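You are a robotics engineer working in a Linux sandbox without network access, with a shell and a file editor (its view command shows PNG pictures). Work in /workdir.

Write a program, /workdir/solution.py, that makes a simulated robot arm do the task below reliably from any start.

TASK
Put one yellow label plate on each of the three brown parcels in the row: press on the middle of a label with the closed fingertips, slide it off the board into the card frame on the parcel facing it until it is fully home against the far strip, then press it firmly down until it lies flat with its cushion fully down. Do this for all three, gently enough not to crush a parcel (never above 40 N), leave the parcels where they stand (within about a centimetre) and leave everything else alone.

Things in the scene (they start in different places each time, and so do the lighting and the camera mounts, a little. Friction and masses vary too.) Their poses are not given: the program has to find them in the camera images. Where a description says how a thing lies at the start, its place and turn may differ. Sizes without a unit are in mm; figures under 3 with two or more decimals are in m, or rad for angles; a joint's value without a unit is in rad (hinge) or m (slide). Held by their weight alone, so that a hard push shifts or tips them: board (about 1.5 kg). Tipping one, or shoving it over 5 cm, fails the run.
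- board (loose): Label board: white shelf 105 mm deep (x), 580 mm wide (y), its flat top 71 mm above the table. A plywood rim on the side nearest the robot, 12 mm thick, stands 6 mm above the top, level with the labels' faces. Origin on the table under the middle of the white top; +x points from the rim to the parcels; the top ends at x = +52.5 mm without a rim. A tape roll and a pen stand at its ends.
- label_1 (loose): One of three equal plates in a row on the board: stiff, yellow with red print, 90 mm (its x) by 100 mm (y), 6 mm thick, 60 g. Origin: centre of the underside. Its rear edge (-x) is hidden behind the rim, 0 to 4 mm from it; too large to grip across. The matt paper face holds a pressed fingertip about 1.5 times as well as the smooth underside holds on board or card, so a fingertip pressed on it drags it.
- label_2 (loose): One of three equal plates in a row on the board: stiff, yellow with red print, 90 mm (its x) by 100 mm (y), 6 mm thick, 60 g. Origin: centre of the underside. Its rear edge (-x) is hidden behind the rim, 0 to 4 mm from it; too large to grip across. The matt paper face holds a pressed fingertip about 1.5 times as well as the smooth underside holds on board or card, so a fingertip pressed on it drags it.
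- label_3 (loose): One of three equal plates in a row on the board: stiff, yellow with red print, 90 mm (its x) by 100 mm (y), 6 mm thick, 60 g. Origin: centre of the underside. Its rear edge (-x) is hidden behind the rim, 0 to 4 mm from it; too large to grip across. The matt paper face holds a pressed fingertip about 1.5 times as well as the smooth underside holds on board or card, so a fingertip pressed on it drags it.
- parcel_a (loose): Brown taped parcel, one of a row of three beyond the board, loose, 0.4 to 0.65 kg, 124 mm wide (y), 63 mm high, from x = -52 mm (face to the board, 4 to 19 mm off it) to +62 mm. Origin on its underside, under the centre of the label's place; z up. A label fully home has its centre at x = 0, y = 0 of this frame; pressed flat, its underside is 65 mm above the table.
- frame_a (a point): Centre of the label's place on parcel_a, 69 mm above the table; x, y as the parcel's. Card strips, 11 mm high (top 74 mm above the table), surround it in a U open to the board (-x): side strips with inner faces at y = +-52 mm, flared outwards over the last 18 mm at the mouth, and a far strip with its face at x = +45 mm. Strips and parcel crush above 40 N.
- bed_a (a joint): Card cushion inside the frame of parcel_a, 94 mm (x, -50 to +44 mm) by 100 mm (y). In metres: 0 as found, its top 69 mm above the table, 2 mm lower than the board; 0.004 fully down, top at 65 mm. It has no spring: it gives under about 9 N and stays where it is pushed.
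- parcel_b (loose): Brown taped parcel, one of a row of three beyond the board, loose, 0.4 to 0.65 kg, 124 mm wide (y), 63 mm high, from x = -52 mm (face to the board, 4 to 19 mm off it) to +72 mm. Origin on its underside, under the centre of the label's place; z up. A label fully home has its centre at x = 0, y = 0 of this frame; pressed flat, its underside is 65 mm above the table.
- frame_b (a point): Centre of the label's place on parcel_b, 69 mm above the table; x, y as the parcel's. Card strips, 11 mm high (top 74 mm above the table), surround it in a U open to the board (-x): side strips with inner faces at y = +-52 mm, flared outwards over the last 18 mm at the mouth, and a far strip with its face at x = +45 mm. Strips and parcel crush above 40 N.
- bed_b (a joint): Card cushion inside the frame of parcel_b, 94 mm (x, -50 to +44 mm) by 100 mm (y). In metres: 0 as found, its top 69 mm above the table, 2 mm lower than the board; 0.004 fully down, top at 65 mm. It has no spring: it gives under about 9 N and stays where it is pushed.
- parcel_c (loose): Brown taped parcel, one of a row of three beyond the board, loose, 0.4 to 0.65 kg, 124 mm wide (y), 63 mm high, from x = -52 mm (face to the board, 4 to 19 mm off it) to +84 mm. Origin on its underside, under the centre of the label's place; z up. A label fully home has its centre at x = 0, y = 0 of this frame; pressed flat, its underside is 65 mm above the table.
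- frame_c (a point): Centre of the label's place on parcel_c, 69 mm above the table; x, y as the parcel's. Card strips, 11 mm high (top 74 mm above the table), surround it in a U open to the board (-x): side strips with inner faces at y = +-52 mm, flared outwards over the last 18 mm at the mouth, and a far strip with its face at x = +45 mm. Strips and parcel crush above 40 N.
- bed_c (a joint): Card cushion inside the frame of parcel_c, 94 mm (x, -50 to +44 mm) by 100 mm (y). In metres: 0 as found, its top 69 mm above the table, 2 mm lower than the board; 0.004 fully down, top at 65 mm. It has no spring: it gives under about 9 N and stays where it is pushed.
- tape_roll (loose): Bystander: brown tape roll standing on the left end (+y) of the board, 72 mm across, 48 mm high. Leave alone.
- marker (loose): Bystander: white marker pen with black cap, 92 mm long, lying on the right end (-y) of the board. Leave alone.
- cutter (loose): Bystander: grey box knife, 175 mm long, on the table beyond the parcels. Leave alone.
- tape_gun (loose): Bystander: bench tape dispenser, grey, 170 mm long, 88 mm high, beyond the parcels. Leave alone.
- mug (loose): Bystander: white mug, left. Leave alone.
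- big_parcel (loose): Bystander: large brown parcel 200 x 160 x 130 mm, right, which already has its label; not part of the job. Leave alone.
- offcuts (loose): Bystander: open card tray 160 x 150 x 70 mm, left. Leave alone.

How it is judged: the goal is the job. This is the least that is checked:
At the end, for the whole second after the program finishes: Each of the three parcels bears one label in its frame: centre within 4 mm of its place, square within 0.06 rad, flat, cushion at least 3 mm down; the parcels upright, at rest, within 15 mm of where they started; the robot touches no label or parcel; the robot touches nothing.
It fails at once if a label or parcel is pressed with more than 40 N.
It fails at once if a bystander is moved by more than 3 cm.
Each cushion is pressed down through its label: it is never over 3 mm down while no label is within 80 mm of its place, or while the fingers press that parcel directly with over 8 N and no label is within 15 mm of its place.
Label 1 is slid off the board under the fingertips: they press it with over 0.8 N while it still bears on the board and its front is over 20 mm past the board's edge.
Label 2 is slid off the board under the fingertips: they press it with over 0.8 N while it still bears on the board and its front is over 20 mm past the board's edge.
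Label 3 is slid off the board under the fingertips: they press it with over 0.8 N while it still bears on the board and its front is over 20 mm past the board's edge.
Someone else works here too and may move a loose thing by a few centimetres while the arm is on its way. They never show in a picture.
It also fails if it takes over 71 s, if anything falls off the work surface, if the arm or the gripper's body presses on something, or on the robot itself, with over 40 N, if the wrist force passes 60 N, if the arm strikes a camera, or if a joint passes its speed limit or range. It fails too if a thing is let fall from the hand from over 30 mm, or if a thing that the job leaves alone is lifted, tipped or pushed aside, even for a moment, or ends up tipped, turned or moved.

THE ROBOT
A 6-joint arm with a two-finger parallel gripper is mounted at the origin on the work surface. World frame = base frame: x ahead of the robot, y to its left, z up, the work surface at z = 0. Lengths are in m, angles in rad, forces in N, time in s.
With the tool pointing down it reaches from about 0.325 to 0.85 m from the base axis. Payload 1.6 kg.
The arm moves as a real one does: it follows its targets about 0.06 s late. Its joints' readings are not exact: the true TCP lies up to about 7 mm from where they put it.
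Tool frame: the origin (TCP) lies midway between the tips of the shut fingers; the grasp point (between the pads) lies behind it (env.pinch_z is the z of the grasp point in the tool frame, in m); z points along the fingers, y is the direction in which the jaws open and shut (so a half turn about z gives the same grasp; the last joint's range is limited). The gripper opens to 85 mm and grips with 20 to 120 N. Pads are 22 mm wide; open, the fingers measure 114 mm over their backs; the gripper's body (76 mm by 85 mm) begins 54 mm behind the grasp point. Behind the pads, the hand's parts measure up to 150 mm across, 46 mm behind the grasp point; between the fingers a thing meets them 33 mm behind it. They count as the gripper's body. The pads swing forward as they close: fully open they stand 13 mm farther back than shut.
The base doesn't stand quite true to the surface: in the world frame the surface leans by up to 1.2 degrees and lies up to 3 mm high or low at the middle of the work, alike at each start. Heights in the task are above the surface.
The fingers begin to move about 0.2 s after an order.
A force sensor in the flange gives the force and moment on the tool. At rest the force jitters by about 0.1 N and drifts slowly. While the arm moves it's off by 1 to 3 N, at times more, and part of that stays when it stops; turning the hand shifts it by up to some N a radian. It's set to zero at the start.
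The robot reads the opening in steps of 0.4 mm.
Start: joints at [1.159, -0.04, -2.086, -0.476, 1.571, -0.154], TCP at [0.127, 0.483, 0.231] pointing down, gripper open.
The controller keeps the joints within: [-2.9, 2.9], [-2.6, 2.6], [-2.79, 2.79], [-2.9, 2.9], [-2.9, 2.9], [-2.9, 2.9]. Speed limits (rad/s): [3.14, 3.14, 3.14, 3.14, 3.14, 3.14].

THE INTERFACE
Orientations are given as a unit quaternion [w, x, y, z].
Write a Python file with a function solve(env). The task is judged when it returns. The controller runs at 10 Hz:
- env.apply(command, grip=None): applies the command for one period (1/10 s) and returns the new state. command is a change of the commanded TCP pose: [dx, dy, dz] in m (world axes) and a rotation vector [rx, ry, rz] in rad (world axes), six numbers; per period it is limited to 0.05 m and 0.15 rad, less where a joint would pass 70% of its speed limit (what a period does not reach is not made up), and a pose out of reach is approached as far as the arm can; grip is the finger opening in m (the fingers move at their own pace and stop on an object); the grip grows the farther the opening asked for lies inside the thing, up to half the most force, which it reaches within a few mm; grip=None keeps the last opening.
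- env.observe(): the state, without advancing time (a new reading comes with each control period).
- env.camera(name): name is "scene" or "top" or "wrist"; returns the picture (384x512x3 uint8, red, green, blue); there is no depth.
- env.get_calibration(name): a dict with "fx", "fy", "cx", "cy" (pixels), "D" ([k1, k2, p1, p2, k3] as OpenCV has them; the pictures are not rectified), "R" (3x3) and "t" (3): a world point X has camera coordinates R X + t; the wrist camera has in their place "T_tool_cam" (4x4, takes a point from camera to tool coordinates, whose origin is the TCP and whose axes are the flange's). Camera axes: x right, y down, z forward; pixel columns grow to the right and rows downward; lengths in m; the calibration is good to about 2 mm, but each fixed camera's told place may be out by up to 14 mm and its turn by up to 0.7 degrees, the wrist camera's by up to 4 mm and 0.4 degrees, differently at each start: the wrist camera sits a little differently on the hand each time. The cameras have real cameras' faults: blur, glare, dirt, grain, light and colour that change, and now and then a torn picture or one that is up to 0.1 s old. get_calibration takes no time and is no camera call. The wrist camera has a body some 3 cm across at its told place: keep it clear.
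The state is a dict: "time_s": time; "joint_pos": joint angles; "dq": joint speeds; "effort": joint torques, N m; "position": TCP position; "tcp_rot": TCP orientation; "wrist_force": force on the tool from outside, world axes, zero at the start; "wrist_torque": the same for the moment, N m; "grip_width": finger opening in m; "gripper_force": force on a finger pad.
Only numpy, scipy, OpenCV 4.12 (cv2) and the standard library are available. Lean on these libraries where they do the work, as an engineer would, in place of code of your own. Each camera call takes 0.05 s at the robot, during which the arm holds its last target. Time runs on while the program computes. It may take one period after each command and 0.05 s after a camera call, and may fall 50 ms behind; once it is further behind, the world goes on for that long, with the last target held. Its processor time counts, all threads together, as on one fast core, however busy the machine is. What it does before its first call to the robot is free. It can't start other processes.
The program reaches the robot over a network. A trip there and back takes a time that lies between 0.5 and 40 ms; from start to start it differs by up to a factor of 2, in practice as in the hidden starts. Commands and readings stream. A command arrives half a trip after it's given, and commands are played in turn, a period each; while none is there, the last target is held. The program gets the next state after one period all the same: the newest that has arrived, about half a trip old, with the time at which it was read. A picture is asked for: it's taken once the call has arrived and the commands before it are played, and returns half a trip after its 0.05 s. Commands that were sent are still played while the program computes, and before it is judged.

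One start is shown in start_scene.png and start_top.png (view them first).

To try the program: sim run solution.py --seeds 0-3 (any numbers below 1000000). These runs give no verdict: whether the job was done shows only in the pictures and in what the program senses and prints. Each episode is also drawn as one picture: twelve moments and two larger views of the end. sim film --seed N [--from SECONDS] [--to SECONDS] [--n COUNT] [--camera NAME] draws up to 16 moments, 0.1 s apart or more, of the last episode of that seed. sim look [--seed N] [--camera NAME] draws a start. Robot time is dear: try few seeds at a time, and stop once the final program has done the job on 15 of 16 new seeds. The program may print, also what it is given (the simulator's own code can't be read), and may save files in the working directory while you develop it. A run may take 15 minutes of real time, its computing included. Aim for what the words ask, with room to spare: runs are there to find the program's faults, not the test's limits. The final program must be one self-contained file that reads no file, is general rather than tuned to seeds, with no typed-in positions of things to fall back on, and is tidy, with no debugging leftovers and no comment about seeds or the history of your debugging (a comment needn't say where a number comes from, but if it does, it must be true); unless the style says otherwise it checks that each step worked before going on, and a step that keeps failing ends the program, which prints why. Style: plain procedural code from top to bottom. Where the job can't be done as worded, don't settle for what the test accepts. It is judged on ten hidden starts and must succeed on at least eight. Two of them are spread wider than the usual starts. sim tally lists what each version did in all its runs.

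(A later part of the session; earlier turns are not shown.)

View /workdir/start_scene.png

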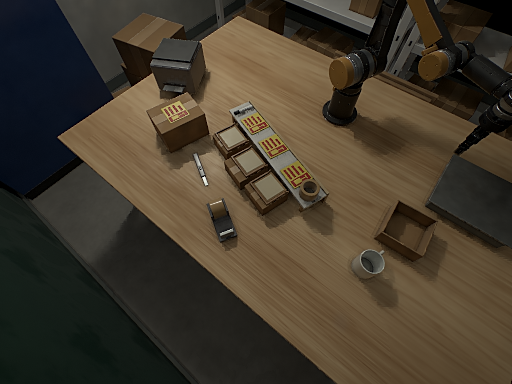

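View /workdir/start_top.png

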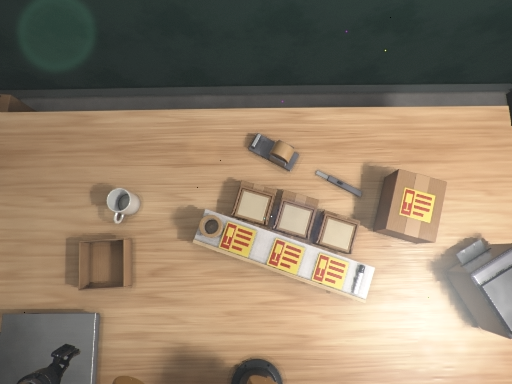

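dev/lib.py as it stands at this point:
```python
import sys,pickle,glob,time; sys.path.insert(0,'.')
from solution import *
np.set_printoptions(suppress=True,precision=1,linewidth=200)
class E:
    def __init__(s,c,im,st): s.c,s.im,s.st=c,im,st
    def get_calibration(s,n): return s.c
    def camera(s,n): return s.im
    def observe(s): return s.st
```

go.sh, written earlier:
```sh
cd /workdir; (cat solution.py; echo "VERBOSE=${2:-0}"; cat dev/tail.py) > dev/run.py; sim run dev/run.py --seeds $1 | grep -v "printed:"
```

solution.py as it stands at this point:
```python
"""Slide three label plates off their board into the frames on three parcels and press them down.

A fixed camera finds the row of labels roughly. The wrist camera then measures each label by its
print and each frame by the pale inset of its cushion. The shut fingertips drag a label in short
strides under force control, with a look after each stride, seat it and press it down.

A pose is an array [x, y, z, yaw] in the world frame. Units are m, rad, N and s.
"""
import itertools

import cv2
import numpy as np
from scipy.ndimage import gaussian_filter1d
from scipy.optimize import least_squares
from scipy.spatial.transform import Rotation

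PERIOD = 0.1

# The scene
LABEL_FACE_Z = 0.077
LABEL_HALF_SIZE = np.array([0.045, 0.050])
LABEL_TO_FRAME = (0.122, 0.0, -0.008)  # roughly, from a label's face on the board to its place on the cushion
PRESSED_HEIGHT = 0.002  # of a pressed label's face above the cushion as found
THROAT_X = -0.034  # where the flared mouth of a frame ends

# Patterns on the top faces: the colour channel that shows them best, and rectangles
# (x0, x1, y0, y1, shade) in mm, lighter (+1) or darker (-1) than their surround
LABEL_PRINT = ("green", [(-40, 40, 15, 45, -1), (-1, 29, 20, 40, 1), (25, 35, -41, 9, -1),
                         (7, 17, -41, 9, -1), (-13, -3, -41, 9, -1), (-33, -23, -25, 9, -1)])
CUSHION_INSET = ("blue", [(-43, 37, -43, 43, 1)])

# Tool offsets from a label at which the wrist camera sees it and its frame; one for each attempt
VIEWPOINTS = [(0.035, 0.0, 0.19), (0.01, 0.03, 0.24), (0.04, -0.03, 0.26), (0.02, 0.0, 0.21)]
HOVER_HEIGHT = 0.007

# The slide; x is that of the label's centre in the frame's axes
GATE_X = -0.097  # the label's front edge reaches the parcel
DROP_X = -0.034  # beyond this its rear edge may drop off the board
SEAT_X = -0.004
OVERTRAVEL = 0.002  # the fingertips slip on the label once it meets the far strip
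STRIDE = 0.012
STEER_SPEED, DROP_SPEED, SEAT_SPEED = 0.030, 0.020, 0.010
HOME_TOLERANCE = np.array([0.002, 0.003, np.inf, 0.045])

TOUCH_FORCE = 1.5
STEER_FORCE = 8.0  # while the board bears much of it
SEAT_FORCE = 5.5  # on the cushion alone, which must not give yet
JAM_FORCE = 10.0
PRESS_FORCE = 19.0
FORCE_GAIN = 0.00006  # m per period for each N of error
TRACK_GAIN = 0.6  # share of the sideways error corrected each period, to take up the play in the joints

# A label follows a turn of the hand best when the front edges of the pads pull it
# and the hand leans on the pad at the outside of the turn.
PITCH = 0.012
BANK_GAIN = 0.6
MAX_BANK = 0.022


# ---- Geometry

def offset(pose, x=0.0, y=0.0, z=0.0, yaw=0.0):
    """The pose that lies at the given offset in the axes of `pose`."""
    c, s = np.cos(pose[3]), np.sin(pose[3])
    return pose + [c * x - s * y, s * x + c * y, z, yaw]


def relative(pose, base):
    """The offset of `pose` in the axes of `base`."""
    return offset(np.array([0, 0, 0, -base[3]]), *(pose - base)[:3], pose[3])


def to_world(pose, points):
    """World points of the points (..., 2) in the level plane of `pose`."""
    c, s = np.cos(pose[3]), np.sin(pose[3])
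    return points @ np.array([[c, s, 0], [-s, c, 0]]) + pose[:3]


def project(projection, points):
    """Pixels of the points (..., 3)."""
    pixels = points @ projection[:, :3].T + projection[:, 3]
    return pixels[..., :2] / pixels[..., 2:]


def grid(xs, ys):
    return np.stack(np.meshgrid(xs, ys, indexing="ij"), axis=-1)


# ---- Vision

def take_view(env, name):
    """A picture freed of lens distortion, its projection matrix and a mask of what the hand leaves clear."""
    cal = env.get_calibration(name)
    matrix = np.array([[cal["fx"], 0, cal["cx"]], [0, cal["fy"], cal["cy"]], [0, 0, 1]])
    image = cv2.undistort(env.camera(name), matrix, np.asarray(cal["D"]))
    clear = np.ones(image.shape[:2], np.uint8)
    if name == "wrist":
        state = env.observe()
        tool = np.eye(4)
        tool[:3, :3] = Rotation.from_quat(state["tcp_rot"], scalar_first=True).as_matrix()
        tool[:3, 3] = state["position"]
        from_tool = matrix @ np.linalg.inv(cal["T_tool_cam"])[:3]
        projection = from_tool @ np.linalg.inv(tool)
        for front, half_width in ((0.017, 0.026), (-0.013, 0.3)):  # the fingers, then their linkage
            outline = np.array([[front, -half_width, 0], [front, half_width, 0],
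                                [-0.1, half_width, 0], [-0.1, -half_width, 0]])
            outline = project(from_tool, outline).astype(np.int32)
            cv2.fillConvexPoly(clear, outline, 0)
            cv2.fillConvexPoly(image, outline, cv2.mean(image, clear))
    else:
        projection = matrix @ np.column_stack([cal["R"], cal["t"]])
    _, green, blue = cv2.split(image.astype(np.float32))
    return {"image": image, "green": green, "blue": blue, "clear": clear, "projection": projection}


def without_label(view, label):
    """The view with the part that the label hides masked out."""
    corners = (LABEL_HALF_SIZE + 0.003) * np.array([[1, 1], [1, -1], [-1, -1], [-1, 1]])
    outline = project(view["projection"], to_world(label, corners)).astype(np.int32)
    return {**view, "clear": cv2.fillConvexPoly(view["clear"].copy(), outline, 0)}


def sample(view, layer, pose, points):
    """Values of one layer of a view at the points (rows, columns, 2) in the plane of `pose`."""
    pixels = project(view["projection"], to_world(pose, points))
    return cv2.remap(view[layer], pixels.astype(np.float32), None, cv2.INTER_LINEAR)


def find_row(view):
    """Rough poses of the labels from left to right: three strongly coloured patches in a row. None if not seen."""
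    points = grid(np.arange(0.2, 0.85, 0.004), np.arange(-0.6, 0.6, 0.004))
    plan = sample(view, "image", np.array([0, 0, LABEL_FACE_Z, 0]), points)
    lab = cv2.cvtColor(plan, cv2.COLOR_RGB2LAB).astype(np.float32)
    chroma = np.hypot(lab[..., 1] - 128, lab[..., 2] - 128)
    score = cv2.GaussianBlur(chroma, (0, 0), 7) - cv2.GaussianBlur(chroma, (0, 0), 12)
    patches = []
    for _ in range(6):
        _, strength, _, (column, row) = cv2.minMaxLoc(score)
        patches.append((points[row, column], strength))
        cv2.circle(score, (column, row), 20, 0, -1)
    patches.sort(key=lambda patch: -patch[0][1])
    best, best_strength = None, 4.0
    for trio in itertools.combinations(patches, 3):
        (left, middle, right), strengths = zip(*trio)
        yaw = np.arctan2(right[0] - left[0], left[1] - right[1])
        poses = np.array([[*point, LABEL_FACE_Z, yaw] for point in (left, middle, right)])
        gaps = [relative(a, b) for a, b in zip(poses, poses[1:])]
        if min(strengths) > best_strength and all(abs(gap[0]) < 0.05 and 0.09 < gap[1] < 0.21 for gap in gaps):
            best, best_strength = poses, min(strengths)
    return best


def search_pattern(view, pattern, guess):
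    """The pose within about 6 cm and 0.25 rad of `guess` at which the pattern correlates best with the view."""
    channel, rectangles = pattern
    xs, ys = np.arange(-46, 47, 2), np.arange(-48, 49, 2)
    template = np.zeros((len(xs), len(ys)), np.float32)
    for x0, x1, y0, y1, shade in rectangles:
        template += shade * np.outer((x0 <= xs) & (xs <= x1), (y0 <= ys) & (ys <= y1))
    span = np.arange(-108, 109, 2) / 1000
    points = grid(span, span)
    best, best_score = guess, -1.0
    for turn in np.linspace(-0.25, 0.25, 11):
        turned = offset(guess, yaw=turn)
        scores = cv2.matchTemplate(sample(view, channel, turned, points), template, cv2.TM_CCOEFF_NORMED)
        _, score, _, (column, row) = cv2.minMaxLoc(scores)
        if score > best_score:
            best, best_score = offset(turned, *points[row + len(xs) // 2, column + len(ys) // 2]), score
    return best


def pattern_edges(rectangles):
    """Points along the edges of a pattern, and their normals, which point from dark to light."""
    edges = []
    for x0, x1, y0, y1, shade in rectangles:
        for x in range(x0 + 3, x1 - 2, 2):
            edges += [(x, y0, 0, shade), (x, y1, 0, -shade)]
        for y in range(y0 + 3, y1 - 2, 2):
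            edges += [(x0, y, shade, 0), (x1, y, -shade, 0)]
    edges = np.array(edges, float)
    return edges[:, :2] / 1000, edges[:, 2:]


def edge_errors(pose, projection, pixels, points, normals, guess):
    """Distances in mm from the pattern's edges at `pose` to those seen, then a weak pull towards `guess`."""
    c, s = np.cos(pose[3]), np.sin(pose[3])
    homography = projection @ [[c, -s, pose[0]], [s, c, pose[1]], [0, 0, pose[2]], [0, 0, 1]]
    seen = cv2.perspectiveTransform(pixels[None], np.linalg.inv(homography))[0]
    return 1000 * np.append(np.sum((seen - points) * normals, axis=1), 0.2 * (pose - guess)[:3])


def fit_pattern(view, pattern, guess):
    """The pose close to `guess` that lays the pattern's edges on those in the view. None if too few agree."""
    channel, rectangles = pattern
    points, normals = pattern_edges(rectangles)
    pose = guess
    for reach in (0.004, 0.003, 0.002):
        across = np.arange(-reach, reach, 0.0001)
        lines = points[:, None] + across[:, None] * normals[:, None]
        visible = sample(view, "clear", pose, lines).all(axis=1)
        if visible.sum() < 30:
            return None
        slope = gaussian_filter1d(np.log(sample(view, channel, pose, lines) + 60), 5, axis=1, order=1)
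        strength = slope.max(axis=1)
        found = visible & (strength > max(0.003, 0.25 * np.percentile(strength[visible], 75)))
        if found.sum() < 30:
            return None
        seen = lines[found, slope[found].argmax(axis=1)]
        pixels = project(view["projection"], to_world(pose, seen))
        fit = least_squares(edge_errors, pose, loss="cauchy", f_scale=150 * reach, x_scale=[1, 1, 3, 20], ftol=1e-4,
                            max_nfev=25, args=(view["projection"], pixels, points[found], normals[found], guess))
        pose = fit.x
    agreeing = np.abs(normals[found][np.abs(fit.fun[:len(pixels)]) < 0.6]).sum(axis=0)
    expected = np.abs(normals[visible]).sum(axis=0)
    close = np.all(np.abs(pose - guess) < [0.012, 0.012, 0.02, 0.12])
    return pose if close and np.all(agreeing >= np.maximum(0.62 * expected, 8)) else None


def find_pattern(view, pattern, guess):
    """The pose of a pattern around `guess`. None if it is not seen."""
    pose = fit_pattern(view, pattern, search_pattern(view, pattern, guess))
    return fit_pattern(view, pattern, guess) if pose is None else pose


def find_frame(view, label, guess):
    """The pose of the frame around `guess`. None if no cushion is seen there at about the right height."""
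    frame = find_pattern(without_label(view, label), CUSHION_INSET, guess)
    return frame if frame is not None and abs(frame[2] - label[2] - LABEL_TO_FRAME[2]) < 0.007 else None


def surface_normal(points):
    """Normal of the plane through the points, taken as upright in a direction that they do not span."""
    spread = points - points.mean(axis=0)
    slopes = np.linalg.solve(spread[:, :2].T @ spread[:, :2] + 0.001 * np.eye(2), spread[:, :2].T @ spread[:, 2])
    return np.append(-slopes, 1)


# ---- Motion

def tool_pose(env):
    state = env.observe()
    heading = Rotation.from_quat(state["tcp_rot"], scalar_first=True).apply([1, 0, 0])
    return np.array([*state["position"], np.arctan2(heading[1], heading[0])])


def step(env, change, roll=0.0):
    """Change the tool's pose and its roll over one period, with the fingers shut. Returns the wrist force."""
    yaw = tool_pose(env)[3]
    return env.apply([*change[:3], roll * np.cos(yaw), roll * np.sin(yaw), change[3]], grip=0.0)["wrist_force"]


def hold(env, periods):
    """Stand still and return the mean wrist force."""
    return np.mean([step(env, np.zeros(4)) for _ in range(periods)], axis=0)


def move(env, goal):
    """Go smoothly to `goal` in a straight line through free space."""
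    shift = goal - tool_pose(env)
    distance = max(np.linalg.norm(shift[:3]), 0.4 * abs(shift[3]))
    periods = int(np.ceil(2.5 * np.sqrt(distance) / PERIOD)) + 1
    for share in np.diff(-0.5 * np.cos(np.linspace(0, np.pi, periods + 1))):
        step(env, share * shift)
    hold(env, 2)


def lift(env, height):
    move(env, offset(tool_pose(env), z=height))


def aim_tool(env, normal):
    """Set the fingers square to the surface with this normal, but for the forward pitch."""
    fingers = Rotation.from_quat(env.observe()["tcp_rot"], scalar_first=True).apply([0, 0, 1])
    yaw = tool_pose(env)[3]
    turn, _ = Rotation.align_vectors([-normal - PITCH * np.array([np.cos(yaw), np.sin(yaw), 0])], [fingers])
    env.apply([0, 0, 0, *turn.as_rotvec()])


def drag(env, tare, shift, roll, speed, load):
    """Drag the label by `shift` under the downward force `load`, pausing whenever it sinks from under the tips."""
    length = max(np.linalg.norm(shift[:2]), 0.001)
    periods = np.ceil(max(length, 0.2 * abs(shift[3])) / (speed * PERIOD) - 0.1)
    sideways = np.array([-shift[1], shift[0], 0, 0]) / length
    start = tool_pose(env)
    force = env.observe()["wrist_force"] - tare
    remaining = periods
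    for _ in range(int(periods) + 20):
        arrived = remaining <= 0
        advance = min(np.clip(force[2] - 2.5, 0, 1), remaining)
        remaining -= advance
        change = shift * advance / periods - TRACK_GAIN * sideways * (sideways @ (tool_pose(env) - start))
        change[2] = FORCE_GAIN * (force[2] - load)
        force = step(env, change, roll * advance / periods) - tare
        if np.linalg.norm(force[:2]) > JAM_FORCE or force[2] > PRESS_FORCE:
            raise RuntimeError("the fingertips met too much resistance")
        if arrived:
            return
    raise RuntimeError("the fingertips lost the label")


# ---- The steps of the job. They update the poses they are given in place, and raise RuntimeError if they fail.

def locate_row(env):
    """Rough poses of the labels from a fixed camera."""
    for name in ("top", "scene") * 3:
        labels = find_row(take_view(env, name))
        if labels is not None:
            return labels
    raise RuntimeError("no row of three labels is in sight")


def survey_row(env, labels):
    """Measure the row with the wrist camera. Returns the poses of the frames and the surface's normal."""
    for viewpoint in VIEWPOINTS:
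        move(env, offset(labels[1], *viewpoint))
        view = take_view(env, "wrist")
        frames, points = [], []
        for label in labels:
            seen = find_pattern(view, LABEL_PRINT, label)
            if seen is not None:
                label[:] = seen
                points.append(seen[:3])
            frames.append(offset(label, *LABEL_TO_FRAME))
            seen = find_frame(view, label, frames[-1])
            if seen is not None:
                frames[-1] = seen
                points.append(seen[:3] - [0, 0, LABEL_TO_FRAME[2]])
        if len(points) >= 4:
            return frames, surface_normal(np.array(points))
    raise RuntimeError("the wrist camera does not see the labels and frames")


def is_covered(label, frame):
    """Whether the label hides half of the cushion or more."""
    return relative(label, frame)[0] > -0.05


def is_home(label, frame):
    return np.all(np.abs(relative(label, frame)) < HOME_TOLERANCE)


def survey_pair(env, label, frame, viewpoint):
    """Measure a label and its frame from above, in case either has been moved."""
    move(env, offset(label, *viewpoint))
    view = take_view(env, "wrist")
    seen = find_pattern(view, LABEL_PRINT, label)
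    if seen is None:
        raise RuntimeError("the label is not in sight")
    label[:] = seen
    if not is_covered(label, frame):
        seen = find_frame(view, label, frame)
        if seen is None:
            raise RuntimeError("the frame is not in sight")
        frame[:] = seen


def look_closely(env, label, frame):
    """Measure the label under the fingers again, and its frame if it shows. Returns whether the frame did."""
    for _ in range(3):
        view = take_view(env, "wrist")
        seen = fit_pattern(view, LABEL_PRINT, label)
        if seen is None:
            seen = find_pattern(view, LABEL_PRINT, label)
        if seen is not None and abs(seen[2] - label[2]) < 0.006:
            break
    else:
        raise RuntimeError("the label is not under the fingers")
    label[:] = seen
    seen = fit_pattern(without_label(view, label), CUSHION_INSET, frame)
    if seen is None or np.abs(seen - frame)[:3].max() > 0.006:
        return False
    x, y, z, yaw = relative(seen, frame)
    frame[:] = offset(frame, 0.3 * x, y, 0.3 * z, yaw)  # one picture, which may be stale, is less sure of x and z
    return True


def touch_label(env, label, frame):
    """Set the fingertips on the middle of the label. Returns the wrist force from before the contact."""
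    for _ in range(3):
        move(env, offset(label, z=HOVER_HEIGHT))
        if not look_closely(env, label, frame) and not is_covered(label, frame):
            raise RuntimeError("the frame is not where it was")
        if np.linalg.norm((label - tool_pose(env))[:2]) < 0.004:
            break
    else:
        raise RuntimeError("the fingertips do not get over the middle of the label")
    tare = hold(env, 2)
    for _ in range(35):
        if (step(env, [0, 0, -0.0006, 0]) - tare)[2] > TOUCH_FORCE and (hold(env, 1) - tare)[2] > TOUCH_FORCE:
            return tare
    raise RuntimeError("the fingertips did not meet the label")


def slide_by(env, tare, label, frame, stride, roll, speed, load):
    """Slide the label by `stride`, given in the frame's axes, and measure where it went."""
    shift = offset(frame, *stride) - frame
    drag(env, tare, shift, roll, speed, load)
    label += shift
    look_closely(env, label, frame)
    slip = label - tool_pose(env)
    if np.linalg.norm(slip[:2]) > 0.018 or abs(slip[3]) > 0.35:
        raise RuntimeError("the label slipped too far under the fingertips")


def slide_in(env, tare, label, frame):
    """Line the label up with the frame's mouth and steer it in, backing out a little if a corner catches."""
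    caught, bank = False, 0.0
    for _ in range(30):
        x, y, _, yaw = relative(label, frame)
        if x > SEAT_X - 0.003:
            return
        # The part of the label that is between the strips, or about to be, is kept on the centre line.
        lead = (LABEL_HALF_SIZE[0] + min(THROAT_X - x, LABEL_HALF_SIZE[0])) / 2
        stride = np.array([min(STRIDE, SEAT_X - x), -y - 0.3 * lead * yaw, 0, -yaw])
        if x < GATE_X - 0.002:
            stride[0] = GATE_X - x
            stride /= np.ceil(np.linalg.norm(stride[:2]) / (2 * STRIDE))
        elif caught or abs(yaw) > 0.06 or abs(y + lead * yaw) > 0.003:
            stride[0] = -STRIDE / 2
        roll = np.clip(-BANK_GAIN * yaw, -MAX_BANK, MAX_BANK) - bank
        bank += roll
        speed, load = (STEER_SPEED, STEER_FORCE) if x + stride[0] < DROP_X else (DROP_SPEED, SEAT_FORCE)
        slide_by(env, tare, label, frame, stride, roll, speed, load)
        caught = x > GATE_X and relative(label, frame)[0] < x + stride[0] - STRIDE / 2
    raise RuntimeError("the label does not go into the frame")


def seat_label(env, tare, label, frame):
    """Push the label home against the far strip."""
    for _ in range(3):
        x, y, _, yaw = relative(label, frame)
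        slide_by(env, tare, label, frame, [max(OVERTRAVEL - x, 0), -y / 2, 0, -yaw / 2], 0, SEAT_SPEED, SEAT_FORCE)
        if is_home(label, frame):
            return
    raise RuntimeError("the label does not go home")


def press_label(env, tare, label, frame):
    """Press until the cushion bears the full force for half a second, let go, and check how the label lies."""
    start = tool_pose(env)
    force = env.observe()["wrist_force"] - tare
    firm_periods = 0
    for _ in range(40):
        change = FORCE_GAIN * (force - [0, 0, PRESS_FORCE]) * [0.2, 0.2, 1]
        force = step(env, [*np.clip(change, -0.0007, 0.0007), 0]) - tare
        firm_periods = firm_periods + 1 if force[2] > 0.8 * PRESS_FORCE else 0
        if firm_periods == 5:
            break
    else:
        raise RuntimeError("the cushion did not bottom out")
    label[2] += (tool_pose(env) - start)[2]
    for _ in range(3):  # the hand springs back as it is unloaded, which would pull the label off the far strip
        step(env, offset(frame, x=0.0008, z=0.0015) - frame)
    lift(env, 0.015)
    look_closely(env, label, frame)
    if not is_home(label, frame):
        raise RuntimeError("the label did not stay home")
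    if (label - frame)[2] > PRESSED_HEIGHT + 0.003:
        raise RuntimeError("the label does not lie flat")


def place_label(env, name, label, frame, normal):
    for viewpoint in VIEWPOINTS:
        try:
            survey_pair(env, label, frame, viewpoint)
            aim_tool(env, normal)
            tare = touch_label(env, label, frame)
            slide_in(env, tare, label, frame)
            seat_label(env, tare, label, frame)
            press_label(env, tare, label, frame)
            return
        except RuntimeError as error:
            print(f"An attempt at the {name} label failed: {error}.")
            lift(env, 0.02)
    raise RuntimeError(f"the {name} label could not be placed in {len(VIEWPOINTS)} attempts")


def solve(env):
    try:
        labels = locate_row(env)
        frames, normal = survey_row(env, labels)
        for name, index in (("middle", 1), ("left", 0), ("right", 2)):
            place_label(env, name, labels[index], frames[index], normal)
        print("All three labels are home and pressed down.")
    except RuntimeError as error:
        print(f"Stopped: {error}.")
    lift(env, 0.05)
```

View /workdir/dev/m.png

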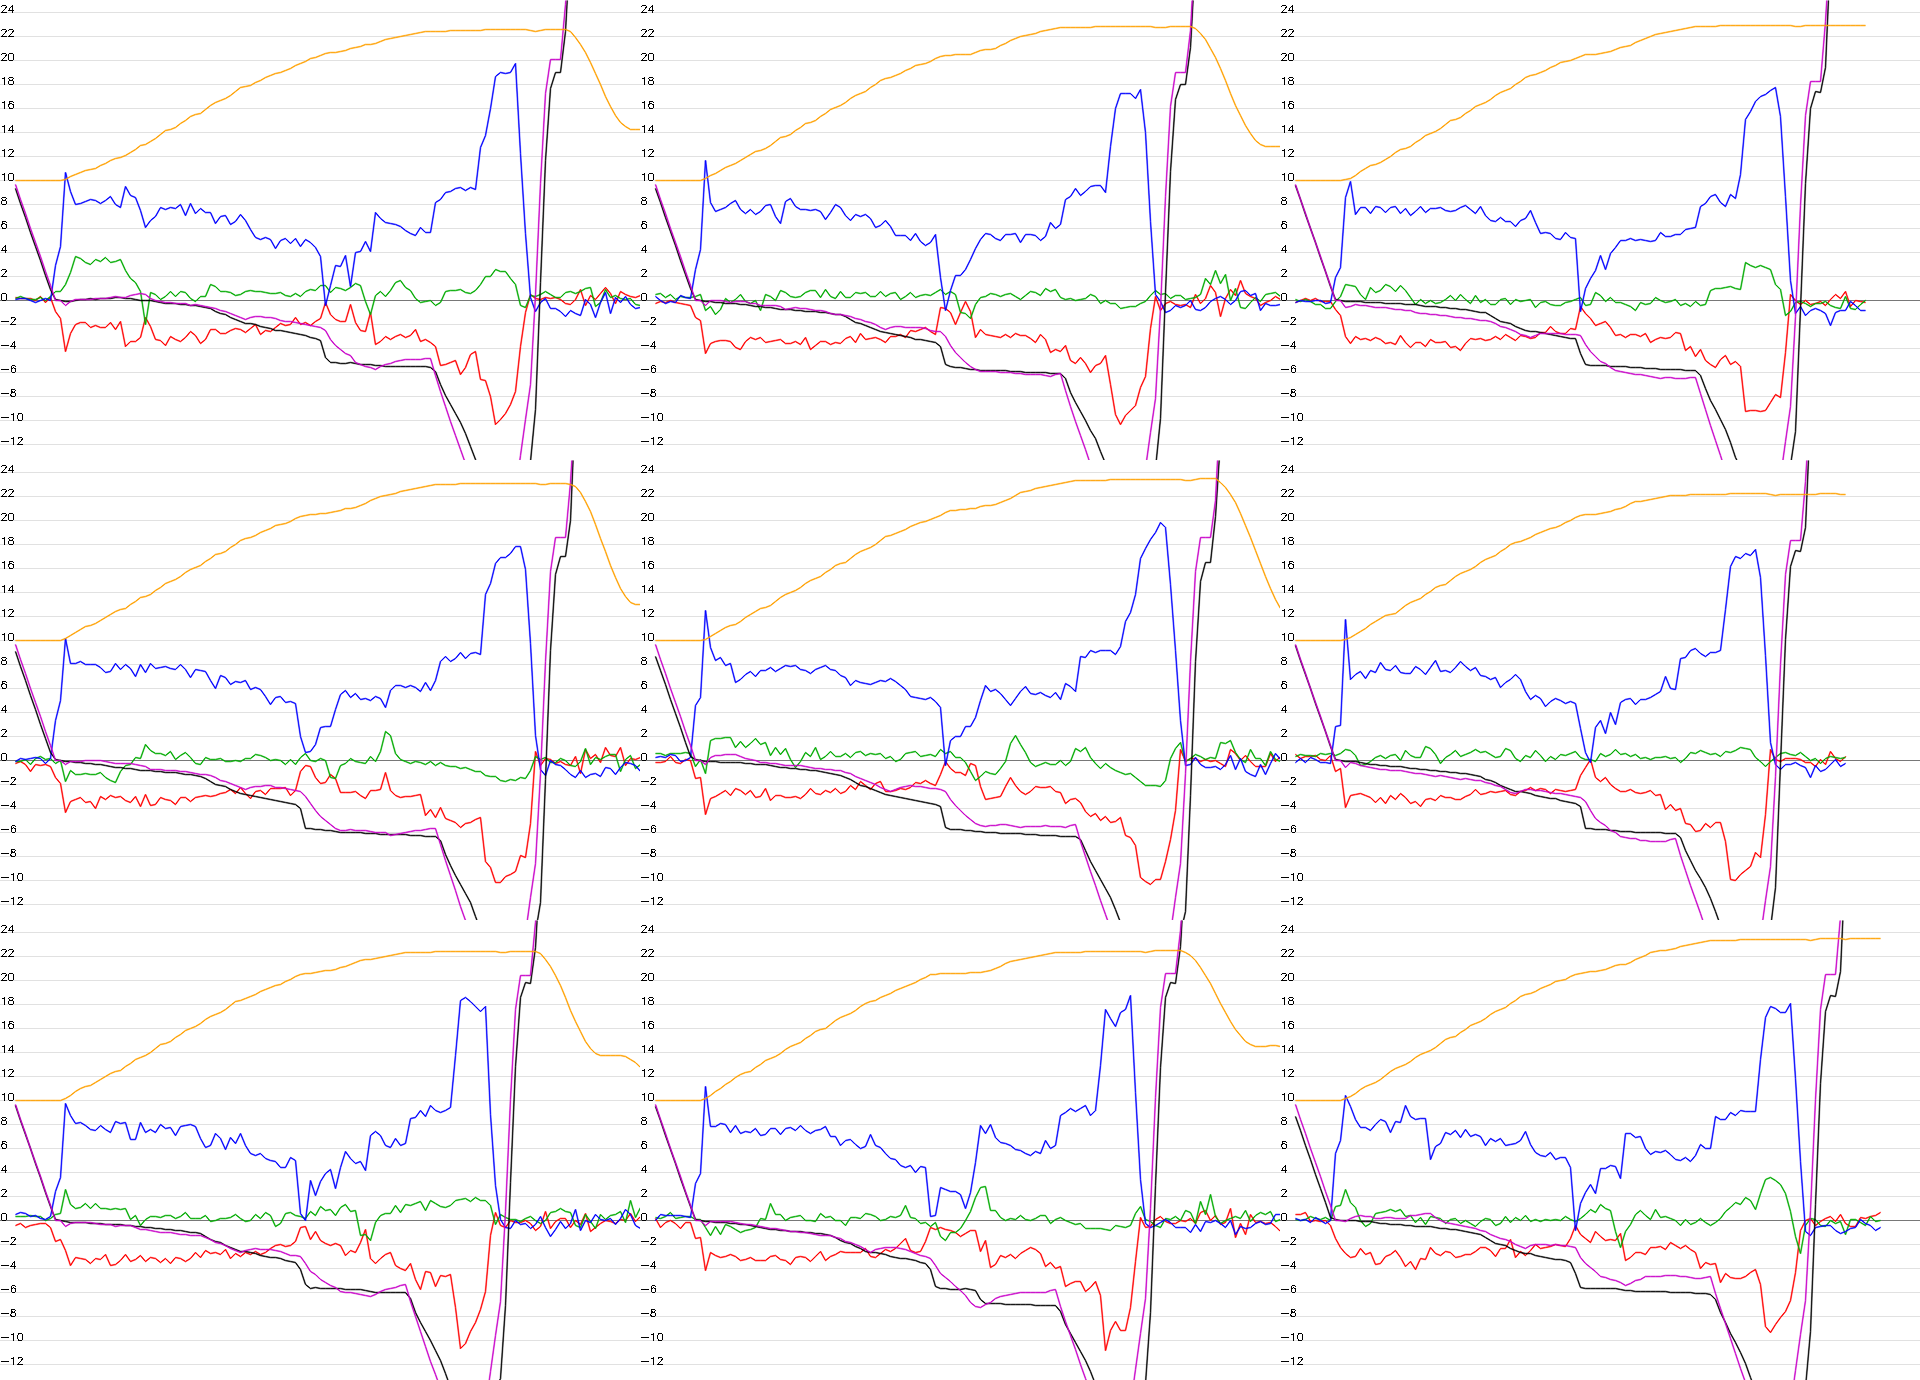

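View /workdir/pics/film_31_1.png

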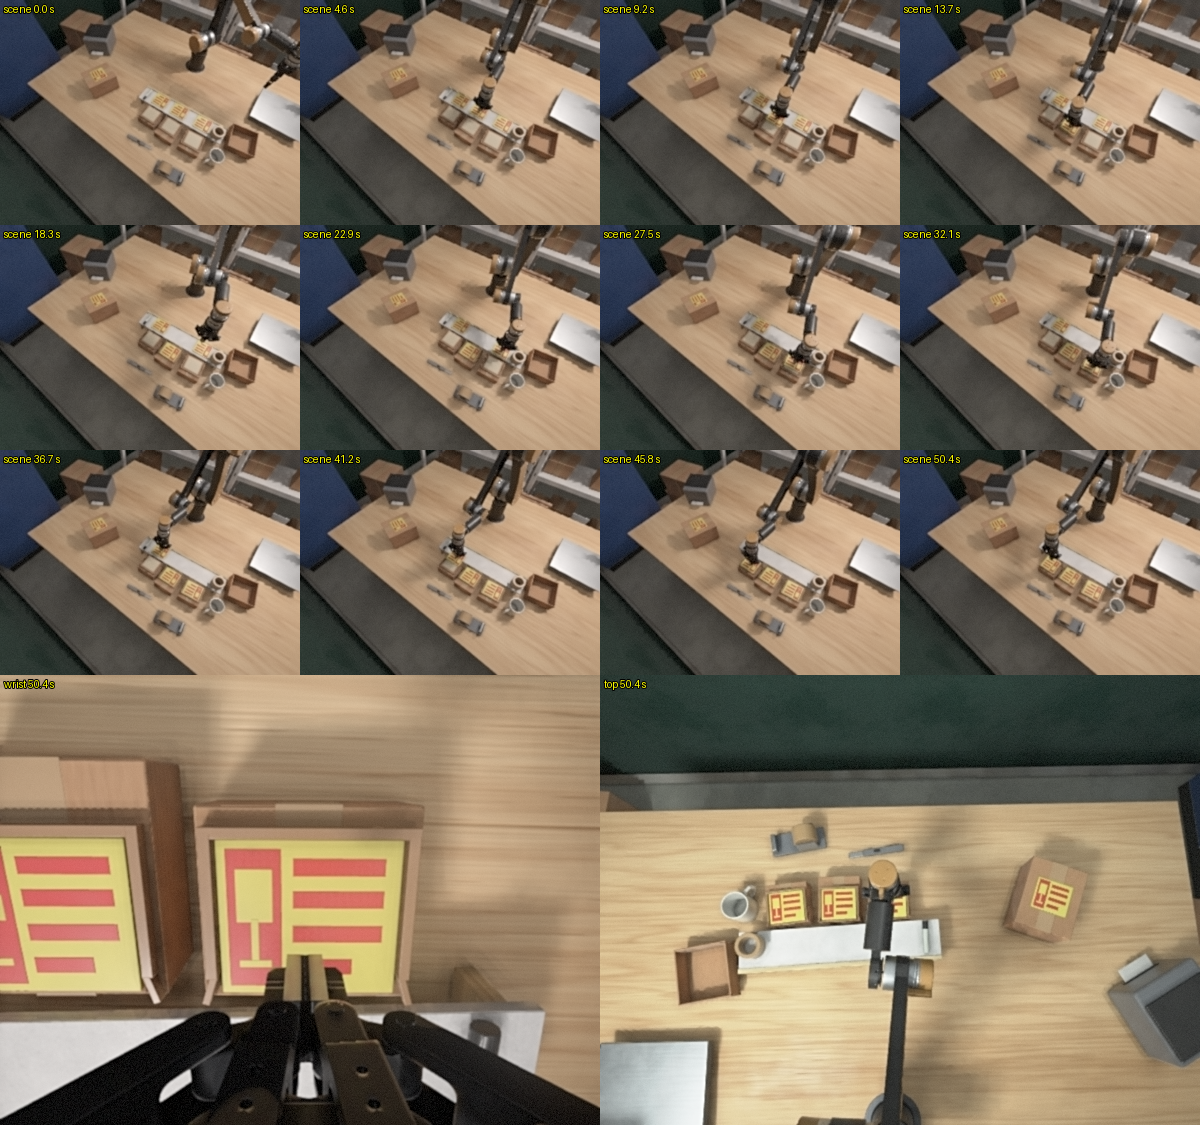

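```bash
cd /workdir; python3 - <<'E'
s=open('solution.py').read()
def rep(a,b):
    global s
    assert s.count(a)==1,a
    s=s.replace(a,b)
rep("TRACK_GAIN = 0.6","TRACK_GAIN = 0.45")
rep('''        advance = min(np.clip(force[2] - 2.5, 0, 1), remaining)
''','''        traction = np.interp(force[2], TRACTION_FORCES, [0, 1])
        advance = min(traction, remaining)
''')
rep("- TRACK_GAIN * sideways","- traction * TRACK_GAIN * sideways")
rep("STEER_FORCE = 8.0","TRACTION_FORCES = (2.8, 3.8)  # the hand waits below the first and goes at full speed above the second\nSTEER_FORCE = 8.0")
open('solution.py','w').write(s)
E
rm dev/log_*; bash dev/go.sh 3-10
cat > dev/ba.py <<'E'
from lib import *
rows=[]
for f in sys.argv[1:]:
    d=pickle.load(open(f,'rb')); a,b=[d['shots'][k][1][90:330,40:500] for k in (0,-1)]
    n=lambda x:(lambda g:g-cv2.GaussianBlur(g,(0,0),6))(np.log(cv2.GaussianBlur(x.astype(np.float32).mean(2),(0,0),.7)+20))
    df=np.dstack([np.clip(128+250*(n(b)-n(a)),0,255).astype(np.uint8)]*3); b=b.copy(); cv2.putText(b,f[-9:-4],(5,15),0,.5,(0,0,255))
    rows.append(np.hstack([b,df]))
if len(rows)%2: rows.append(rows[0]*0)
cv2.imwrite('dev/n.png',np.vstack([np.hstack(rows[i:i+2]) for i in range(0,len(rows),2)])[...,::-1])
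E
python3 dev/ba.py dev/log_*.pkl
```

View /workdir/dev/n.png

```text
seed 3: ran (49.45 s, 0.2 s of it while the program computed)
  peaks (forces smoothed over 0.04 s; joint_speed as a share of its limit): {'wrist_N': 19.86, 'joint_speed': 0.34}
    normal 6 [-5.7 13.6]
    row [447.3  72.6  88.2 -40.9] corr [ 0.3 11.5  3.3  8.6  0.1 10.7]
    pair t=3.1 [-117.2  -16.2    7.9   25.8] moved [-0.3 -0.3] [-0.  -0.4]
      END [-0.2  1.8  1.7 -1.1] seatx -0.1 travel 4.2 maxy 1.8 maxyaw 6 slip [-1.8  1.1 -7.4] frame [ 0.2 -0.5 -1. ] looks 13
    pair t=18.3 [-124.8   -2.     9.1   34.1] moved [ 1.5 -0.5] [0.3 0.3]
      END [-0.4 -0.4  2.2 -0. ] seatx -0.0 travel 4.2 maxy 0.9 maxyaw 3 slip [-3.4  0.8 -3.1] frame [ 0.  -1.2  0. ] looks 13
    pair t=34.0 [-120.5    0.8    8.   -46.2] moved [-0.3 -0.3] [-0.7 -1.2]
      END [-0.2 -0.1  1.6 -2. ] seatx -0.2 travel 4.2 maxy 0.3 maxyaw 4 slip [-3.2 -0.5  1.2] frame [ 0.1 -1.  -0.6] looks 12
    All three labels are home and pressed down.
    /workdir/dev/log_10971.pkl shots 44 looks 38
seed 4: ran (48.05 s, 0.25 s of it while the program computed)
  peaks (forces smoothed over 0.04 s; joint_speed as a share of its limit): {'wrist_N': 21.37, 'joint_speed': 0.4}
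    normal 6 [-8.5 15.3]
    row [438.8 -69.2  84.3  73.6] corr [ 6.3 -3.8 10.8 -5.2 13.5 -4.6]
    pair t=3.3 [-121.9   -9.6    8.9   43.8] moved [-0.  -0.1] [-0.2 -0.1]
      END [ 0.2  0.   2.2 -1.9] seatx 0.3 travel 4.2 maxy 0.3 maxyaw 4 slip [-5.  -0.7 -7.7] frame [ 0.3 -0.7 -0.8] looks 13
    pair t=18.0 [-121.     7.4    7.9  -16.5] moved [ 1.9 -0.4] [1.1 0.7]
      END [-0.  -0.   1.6  0.5] seatx 0.1 travel 4.2 maxy 1.1 maxyaw 2 slip [-3.2 -0.1 -0. ] frame [ 0.3 -0.8  0.1] looks 13
    pair t=32.8 [-124.8   -0.5    8.4  -67.9] moved [-1.2 -0.4] [-1.6 -1.6]
      END [ 0.2 -0.   1.7 -2.7] seatx 0.3 travel 4.1 maxy 0.5 maxyaw 6 slip [-3.5 -0.7  4.9] frame [ 0.4 -0.7 -1.4] looks 13
    All three labels are home and pressed down.
    /workdir/dev/log_80761.pkl shots 45 looks 39
seed 5: ran (48.5 s, 0.19 s of it while the program computed)
  peaks (forces smoothed over 0.04 s; joint_speed as a share of its limit): {'wrist_N': 20.32, 'joint_speed': 0.39}
    normal 6 [ 5.9 17.2]
    row [492.4 -48.9  84.8 -53.9] corr [ 3.9 -1.5  4.4 -0.9  8.8 -1.6]
    pair t=3.2 [-123.1    6.1    8.    44.7] moved [-0. -0.] [-0. -0.]
      END [ 0.1 -0.   1.9 -1.8] seatx 0.1 travel 4.2 maxy 1.3 maxyaw 5 slip [-2.3 -0.8 -3.6] frame [-0.3 -0.2 -1. ] looks 13
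    pair t=17.8 [-123.    -1.4    9.4   59.7] moved [0.3 0.2] [ 0.1 -0.8]
      END [ 0.   1.2  2.1 -0.8] seatx 0.1 travel 4.2 maxy 1.2 maxyaw 6 slip [-4.1  2.7 -3.8] frame [-0.6  0.1  0.8] looks 13
    pair t=32.8 [-120.9    3.4    9.4  -62.4] moved [ 0.1 -0.4] [-0.3 -1.2]
      END [-0.   0.5  1.8 -1.5] seatx 0.1 travel 4.2 maxy 0.9 maxyaw 6 slip [-7.5  0.4  3.7] frame [-0.2  0.2 -0.9] looks 13
    All three labels are home and pressed down.
    /workdir/dev/log_74750.pkl shots 45 looks 39
seed 6: ran (51.2 s, 0.18 s of it while the program computed)
  peaks (forces smoothed over 0.04 s; joint_speed as a share of its limit): {'wrist_N': 20.52, 'joint_speed': 0.37}
    normal 6 [-3.  13.7]
    row [480.5 -11.3  89.5 121.3] corr [5.2 5.3 4.5 0.7 7.9 7.6]
    pair t=3.2 [-121.7    2.6    8.3  -34.2] moved [0.1 0.1] [-0.1 -0. ]
      END [ 0.2 -0.1  1.8 -1.2] seatx 0.2 travel 4.1 maxy 0.2 maxyaw 4 slip [-2.3 -0.1  5.2] frame [ 0.4 -0.7 -0.8] looks 13
    pair t=19.0 [-123.7    9.1    9.2   10.5] moved [1.5 0.3] [0.8 0.5]
      END [-0.2 -1.6  2.2  1.2] seatx 0.2 travel 4.1 maxy 3.0 maxyaw 3 slip [-6.1  0.5  4.8] frame [ 0.2 -0.9  0.7] looks 14
    pair t=35.4 [-116.8    5.3    8.8    1.2] moved [-0.7 -0.5] [-0.9 -1.2]
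      END [ 0.2 -0.   1.9 -1.1] seatx 0.2 travel 4.1 maxy 0.7 maxyaw 2 slip [-2.1 -0.8  2. ] frame [ 0.1 -0.8 -0.7] looks 12
    All three labels are home and pressed down.
    /workdir/dev/log_26600.pkl shots 45 looks 39
seed 7: ran (49.12 s, 0.2 s of it while the program computed)
  peaks (forces smoothed over 0.04 s; joint_speed as a share of its limit): {'wrist_N': 23.53, 'joint_speed': 0.3}
    normal 6 [-1.4  6.7]
    row [548.5  85.9  85.1 397.4] corr [5.5 5.2 4.5 1.9 3.6 4.6]
    pair t=3.3 [-118.6    9.5    8.6  -61.1] moved [ 0.3 -0.2] [-0.1 -0. ]
      END [-0.4 -0.7  1.6 -3.5] seatx -0.2 travel 4.2 maxy 1.0 maxyaw 5 slip [-1.9 -0.6 -1.5] frame [ 0.4 -0.3  0.6] looks 12
    pair t=18.0 [-118.3    5.8    8.   -59.3] moved [1.1 0.4] [1.2 0.6]
      END [-0.5 -0.1  1.7 -4. ] seatx -0.3 travel 4.2 maxy 0.9 maxyaw 9 slip [-3.2 -1.3 -0.7] frame [ 0.5 -0.4  1.2] looks 12
    pair t=33.1 [-126.1   -2.6    9.1   57.6] moved [-1.2  0. ] [-1.4 -0.8]
      END [-0.6  0.4  2.1 -1.2] seatx -0.2 travel 4.2 maxy 1.4 maxyaw 3 slip [-3.4 -1.4 -5.1] frame [ 0.5 -0.  -0.8] looks 13
    All three labels are home and pressed down.
    /workdir/dev/log_76852.pkl shots 43 looks 37
seed 8: ran (48.67 s, 0.26 s of it while the program computed)
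  peaks (forces smoothed over 0.04 s; joint_speed as a share of its limit): {'wrist_N': 19.94, 'joint_speed': 0.41}
    normal 6 [-4.3 24.8]
    row [434.7 -44.2  87.   54.6] corr [-2.9  6.8 -1.3  7.8 -1.6 11. ]
    pair t=3.2 [-125.     6.5    7.6  -27.7] moved [ 0.1 -0.6] [-0.3 -0.5]
      END [-0.1 -0.   1.4 -3.6] seatx -0.1 travel 4.2 maxy 0.1 maxyaw 10 slip [ -8.   -0.  -39.6] frame [ 0.3  1.1 -1.5] looks 13
    pair t=18.6 [-118.    -3.2    6.7    7.9] moved [ 0.7 -0.2] [0.  0.9]
      END [-0.   1.3  1.2 -1.5] seatx 0.1 travel 4.2 maxy 1.7 maxyaw 6 slip [-1.4  0.8 -8. ] frame [ 0.1  0.5 -2.7] looks 12
    pair t=33.2 [-119.    -5.9    8.    20.6] moved [-1.1 -1.2] [-0.2 -0.8]
      END [ 0.1 -0.   2.1 -2.9] seatx -0.2 travel 4.2 maxy 0.9 maxyaw 14 slip [ -3.3  -1.1 -23.6] frame [-0.2  0.5 -2.6] looks 12
    All three labels are home and pressed down.
    /workdir/dev/log_40558.pkl shots 43 looks 37
seed 9: ran (49.71 s, 0.2 s of it while the program computed)
  peaks (forces smoothed over 0.04 s; joint_speed as a share of its limit): {'wrist_N': 20.07, 'joint_speed': 0.35}
    normal 6 [ 4.4 15.3]
    row [481.5  17.2  87.6 -33.5] corr [-15.6 -11.3 -14.5 -10.8 -12.2  -5.5]
    pair t=3.4 [-120.5   -1.3    7.7  -45.4] moved [-0.3  0.1] [-0.1 -0.1]
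      END [-0.1 -0.5  1.6 -0.8] seatx -0.1 travel 4.2 maxy 0.5 maxyaw 4 slip [-4.2 -0.5  3.4] frame [-0.8 -0.2  0.4] looks 13
    pair t=18.3 [-125.     8.9    8.1  -52. ] moved [0.2 1.1] [ 0.6 -0.2]
      END [ 0.   1.2  1.9 -0.1] seatx 0.0 travel 4.2 maxy 1.8 maxyaw 7 slip [-4.3  1.3  9.3] frame [-1.  -0.3 -0.2] looks 13
    pair t=34.1 [-119.6    6.6    7.6    1.1] moved [-0.4 -0.5] [-0.7 -1.3]
      END [-0.  -0.   1.4 -1.1] seatx -0.2 travel 4.2 maxy 0.3 maxyaw 7 slip [-6.5 -1.3  2.1] frame [-1.  -0.2 -0.5] looks 13
    All three labels are home and pressed down.
    /workdir/dev/log_93901.pkl shots 45 looks 39
seed 10: ran (48.04 s, 0.18 s of it while the program computed)
  peaks (forces smoothed over 0.04 s; joint_speed as a share of its limit): {'wrist_N': 21.11, 'joint_speed': 0.33}
    normal 6 [-8.8  5.1]
    row [535.5  57.9  83.   -4.5] corr [-4.1  2.1 -0.5  5.9 -0.8  0.7]
    pair t=3.2 [-119.1   10.8    6.5  -52.1] moved [-0.1 -0.2] [-0.1 -0.4]
      END [-0.4 -0.1  1.4  0.3] seatx -0.0 travel 4.2 maxy 1.3 maxyaw 4 slip [-1.6  0.7  0. ] frame [-0.3 -1.   1.8] looks 13
    pair t=17.8 [-120.8    8.8    7.8   -1.1] moved [ 1. -0.] [0.5 0.5]
      END [-0.4  1.   1.3 -0.2] seatx 0.0 travel 4.2 maxy 1.9 maxyaw 4 slip [-3.8  3.  -2.5] frame [-0.1 -1.1  0.3] looks 13
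    pair t=33.2 [-119.4   -3.4    6.9  -46.1] moved [-1.1 -0. ] [-1.1 -1.1]
      END [-0.3 -0.2  1.9 -5.4] seatx -0.2 travel 4.1 maxy 0.7 maxyaw 10 slip [-1.4 -0.5 -7.8] frame [-0.4 -1.2 -0. ] looks 12
    All three labels are home and pressed down.
    /workdir/dev/log_32375.pkl shots 44 looks 38
seed 3 drawn, picture: /workdir/pics/film_39_3.png
seed 4 drawn, picture: /workdir/pics/film_39_4.png
seed 5 drawn, picture: /workdir/pics/film_39_5.png
seed 6 drawn, picture: /workdir/pics/film_39_6.png
seed 7 drawn, picture: /workdir/pics/film_39_7.png
seed 8 drawn, picture: /workdir/pics/film_39_8.png
seed 9 drawn, picture: /workdir/pics/film_39_9.png
seed 10 drawn, picture: /workdir/pics/film_39_10.png
8 run
```

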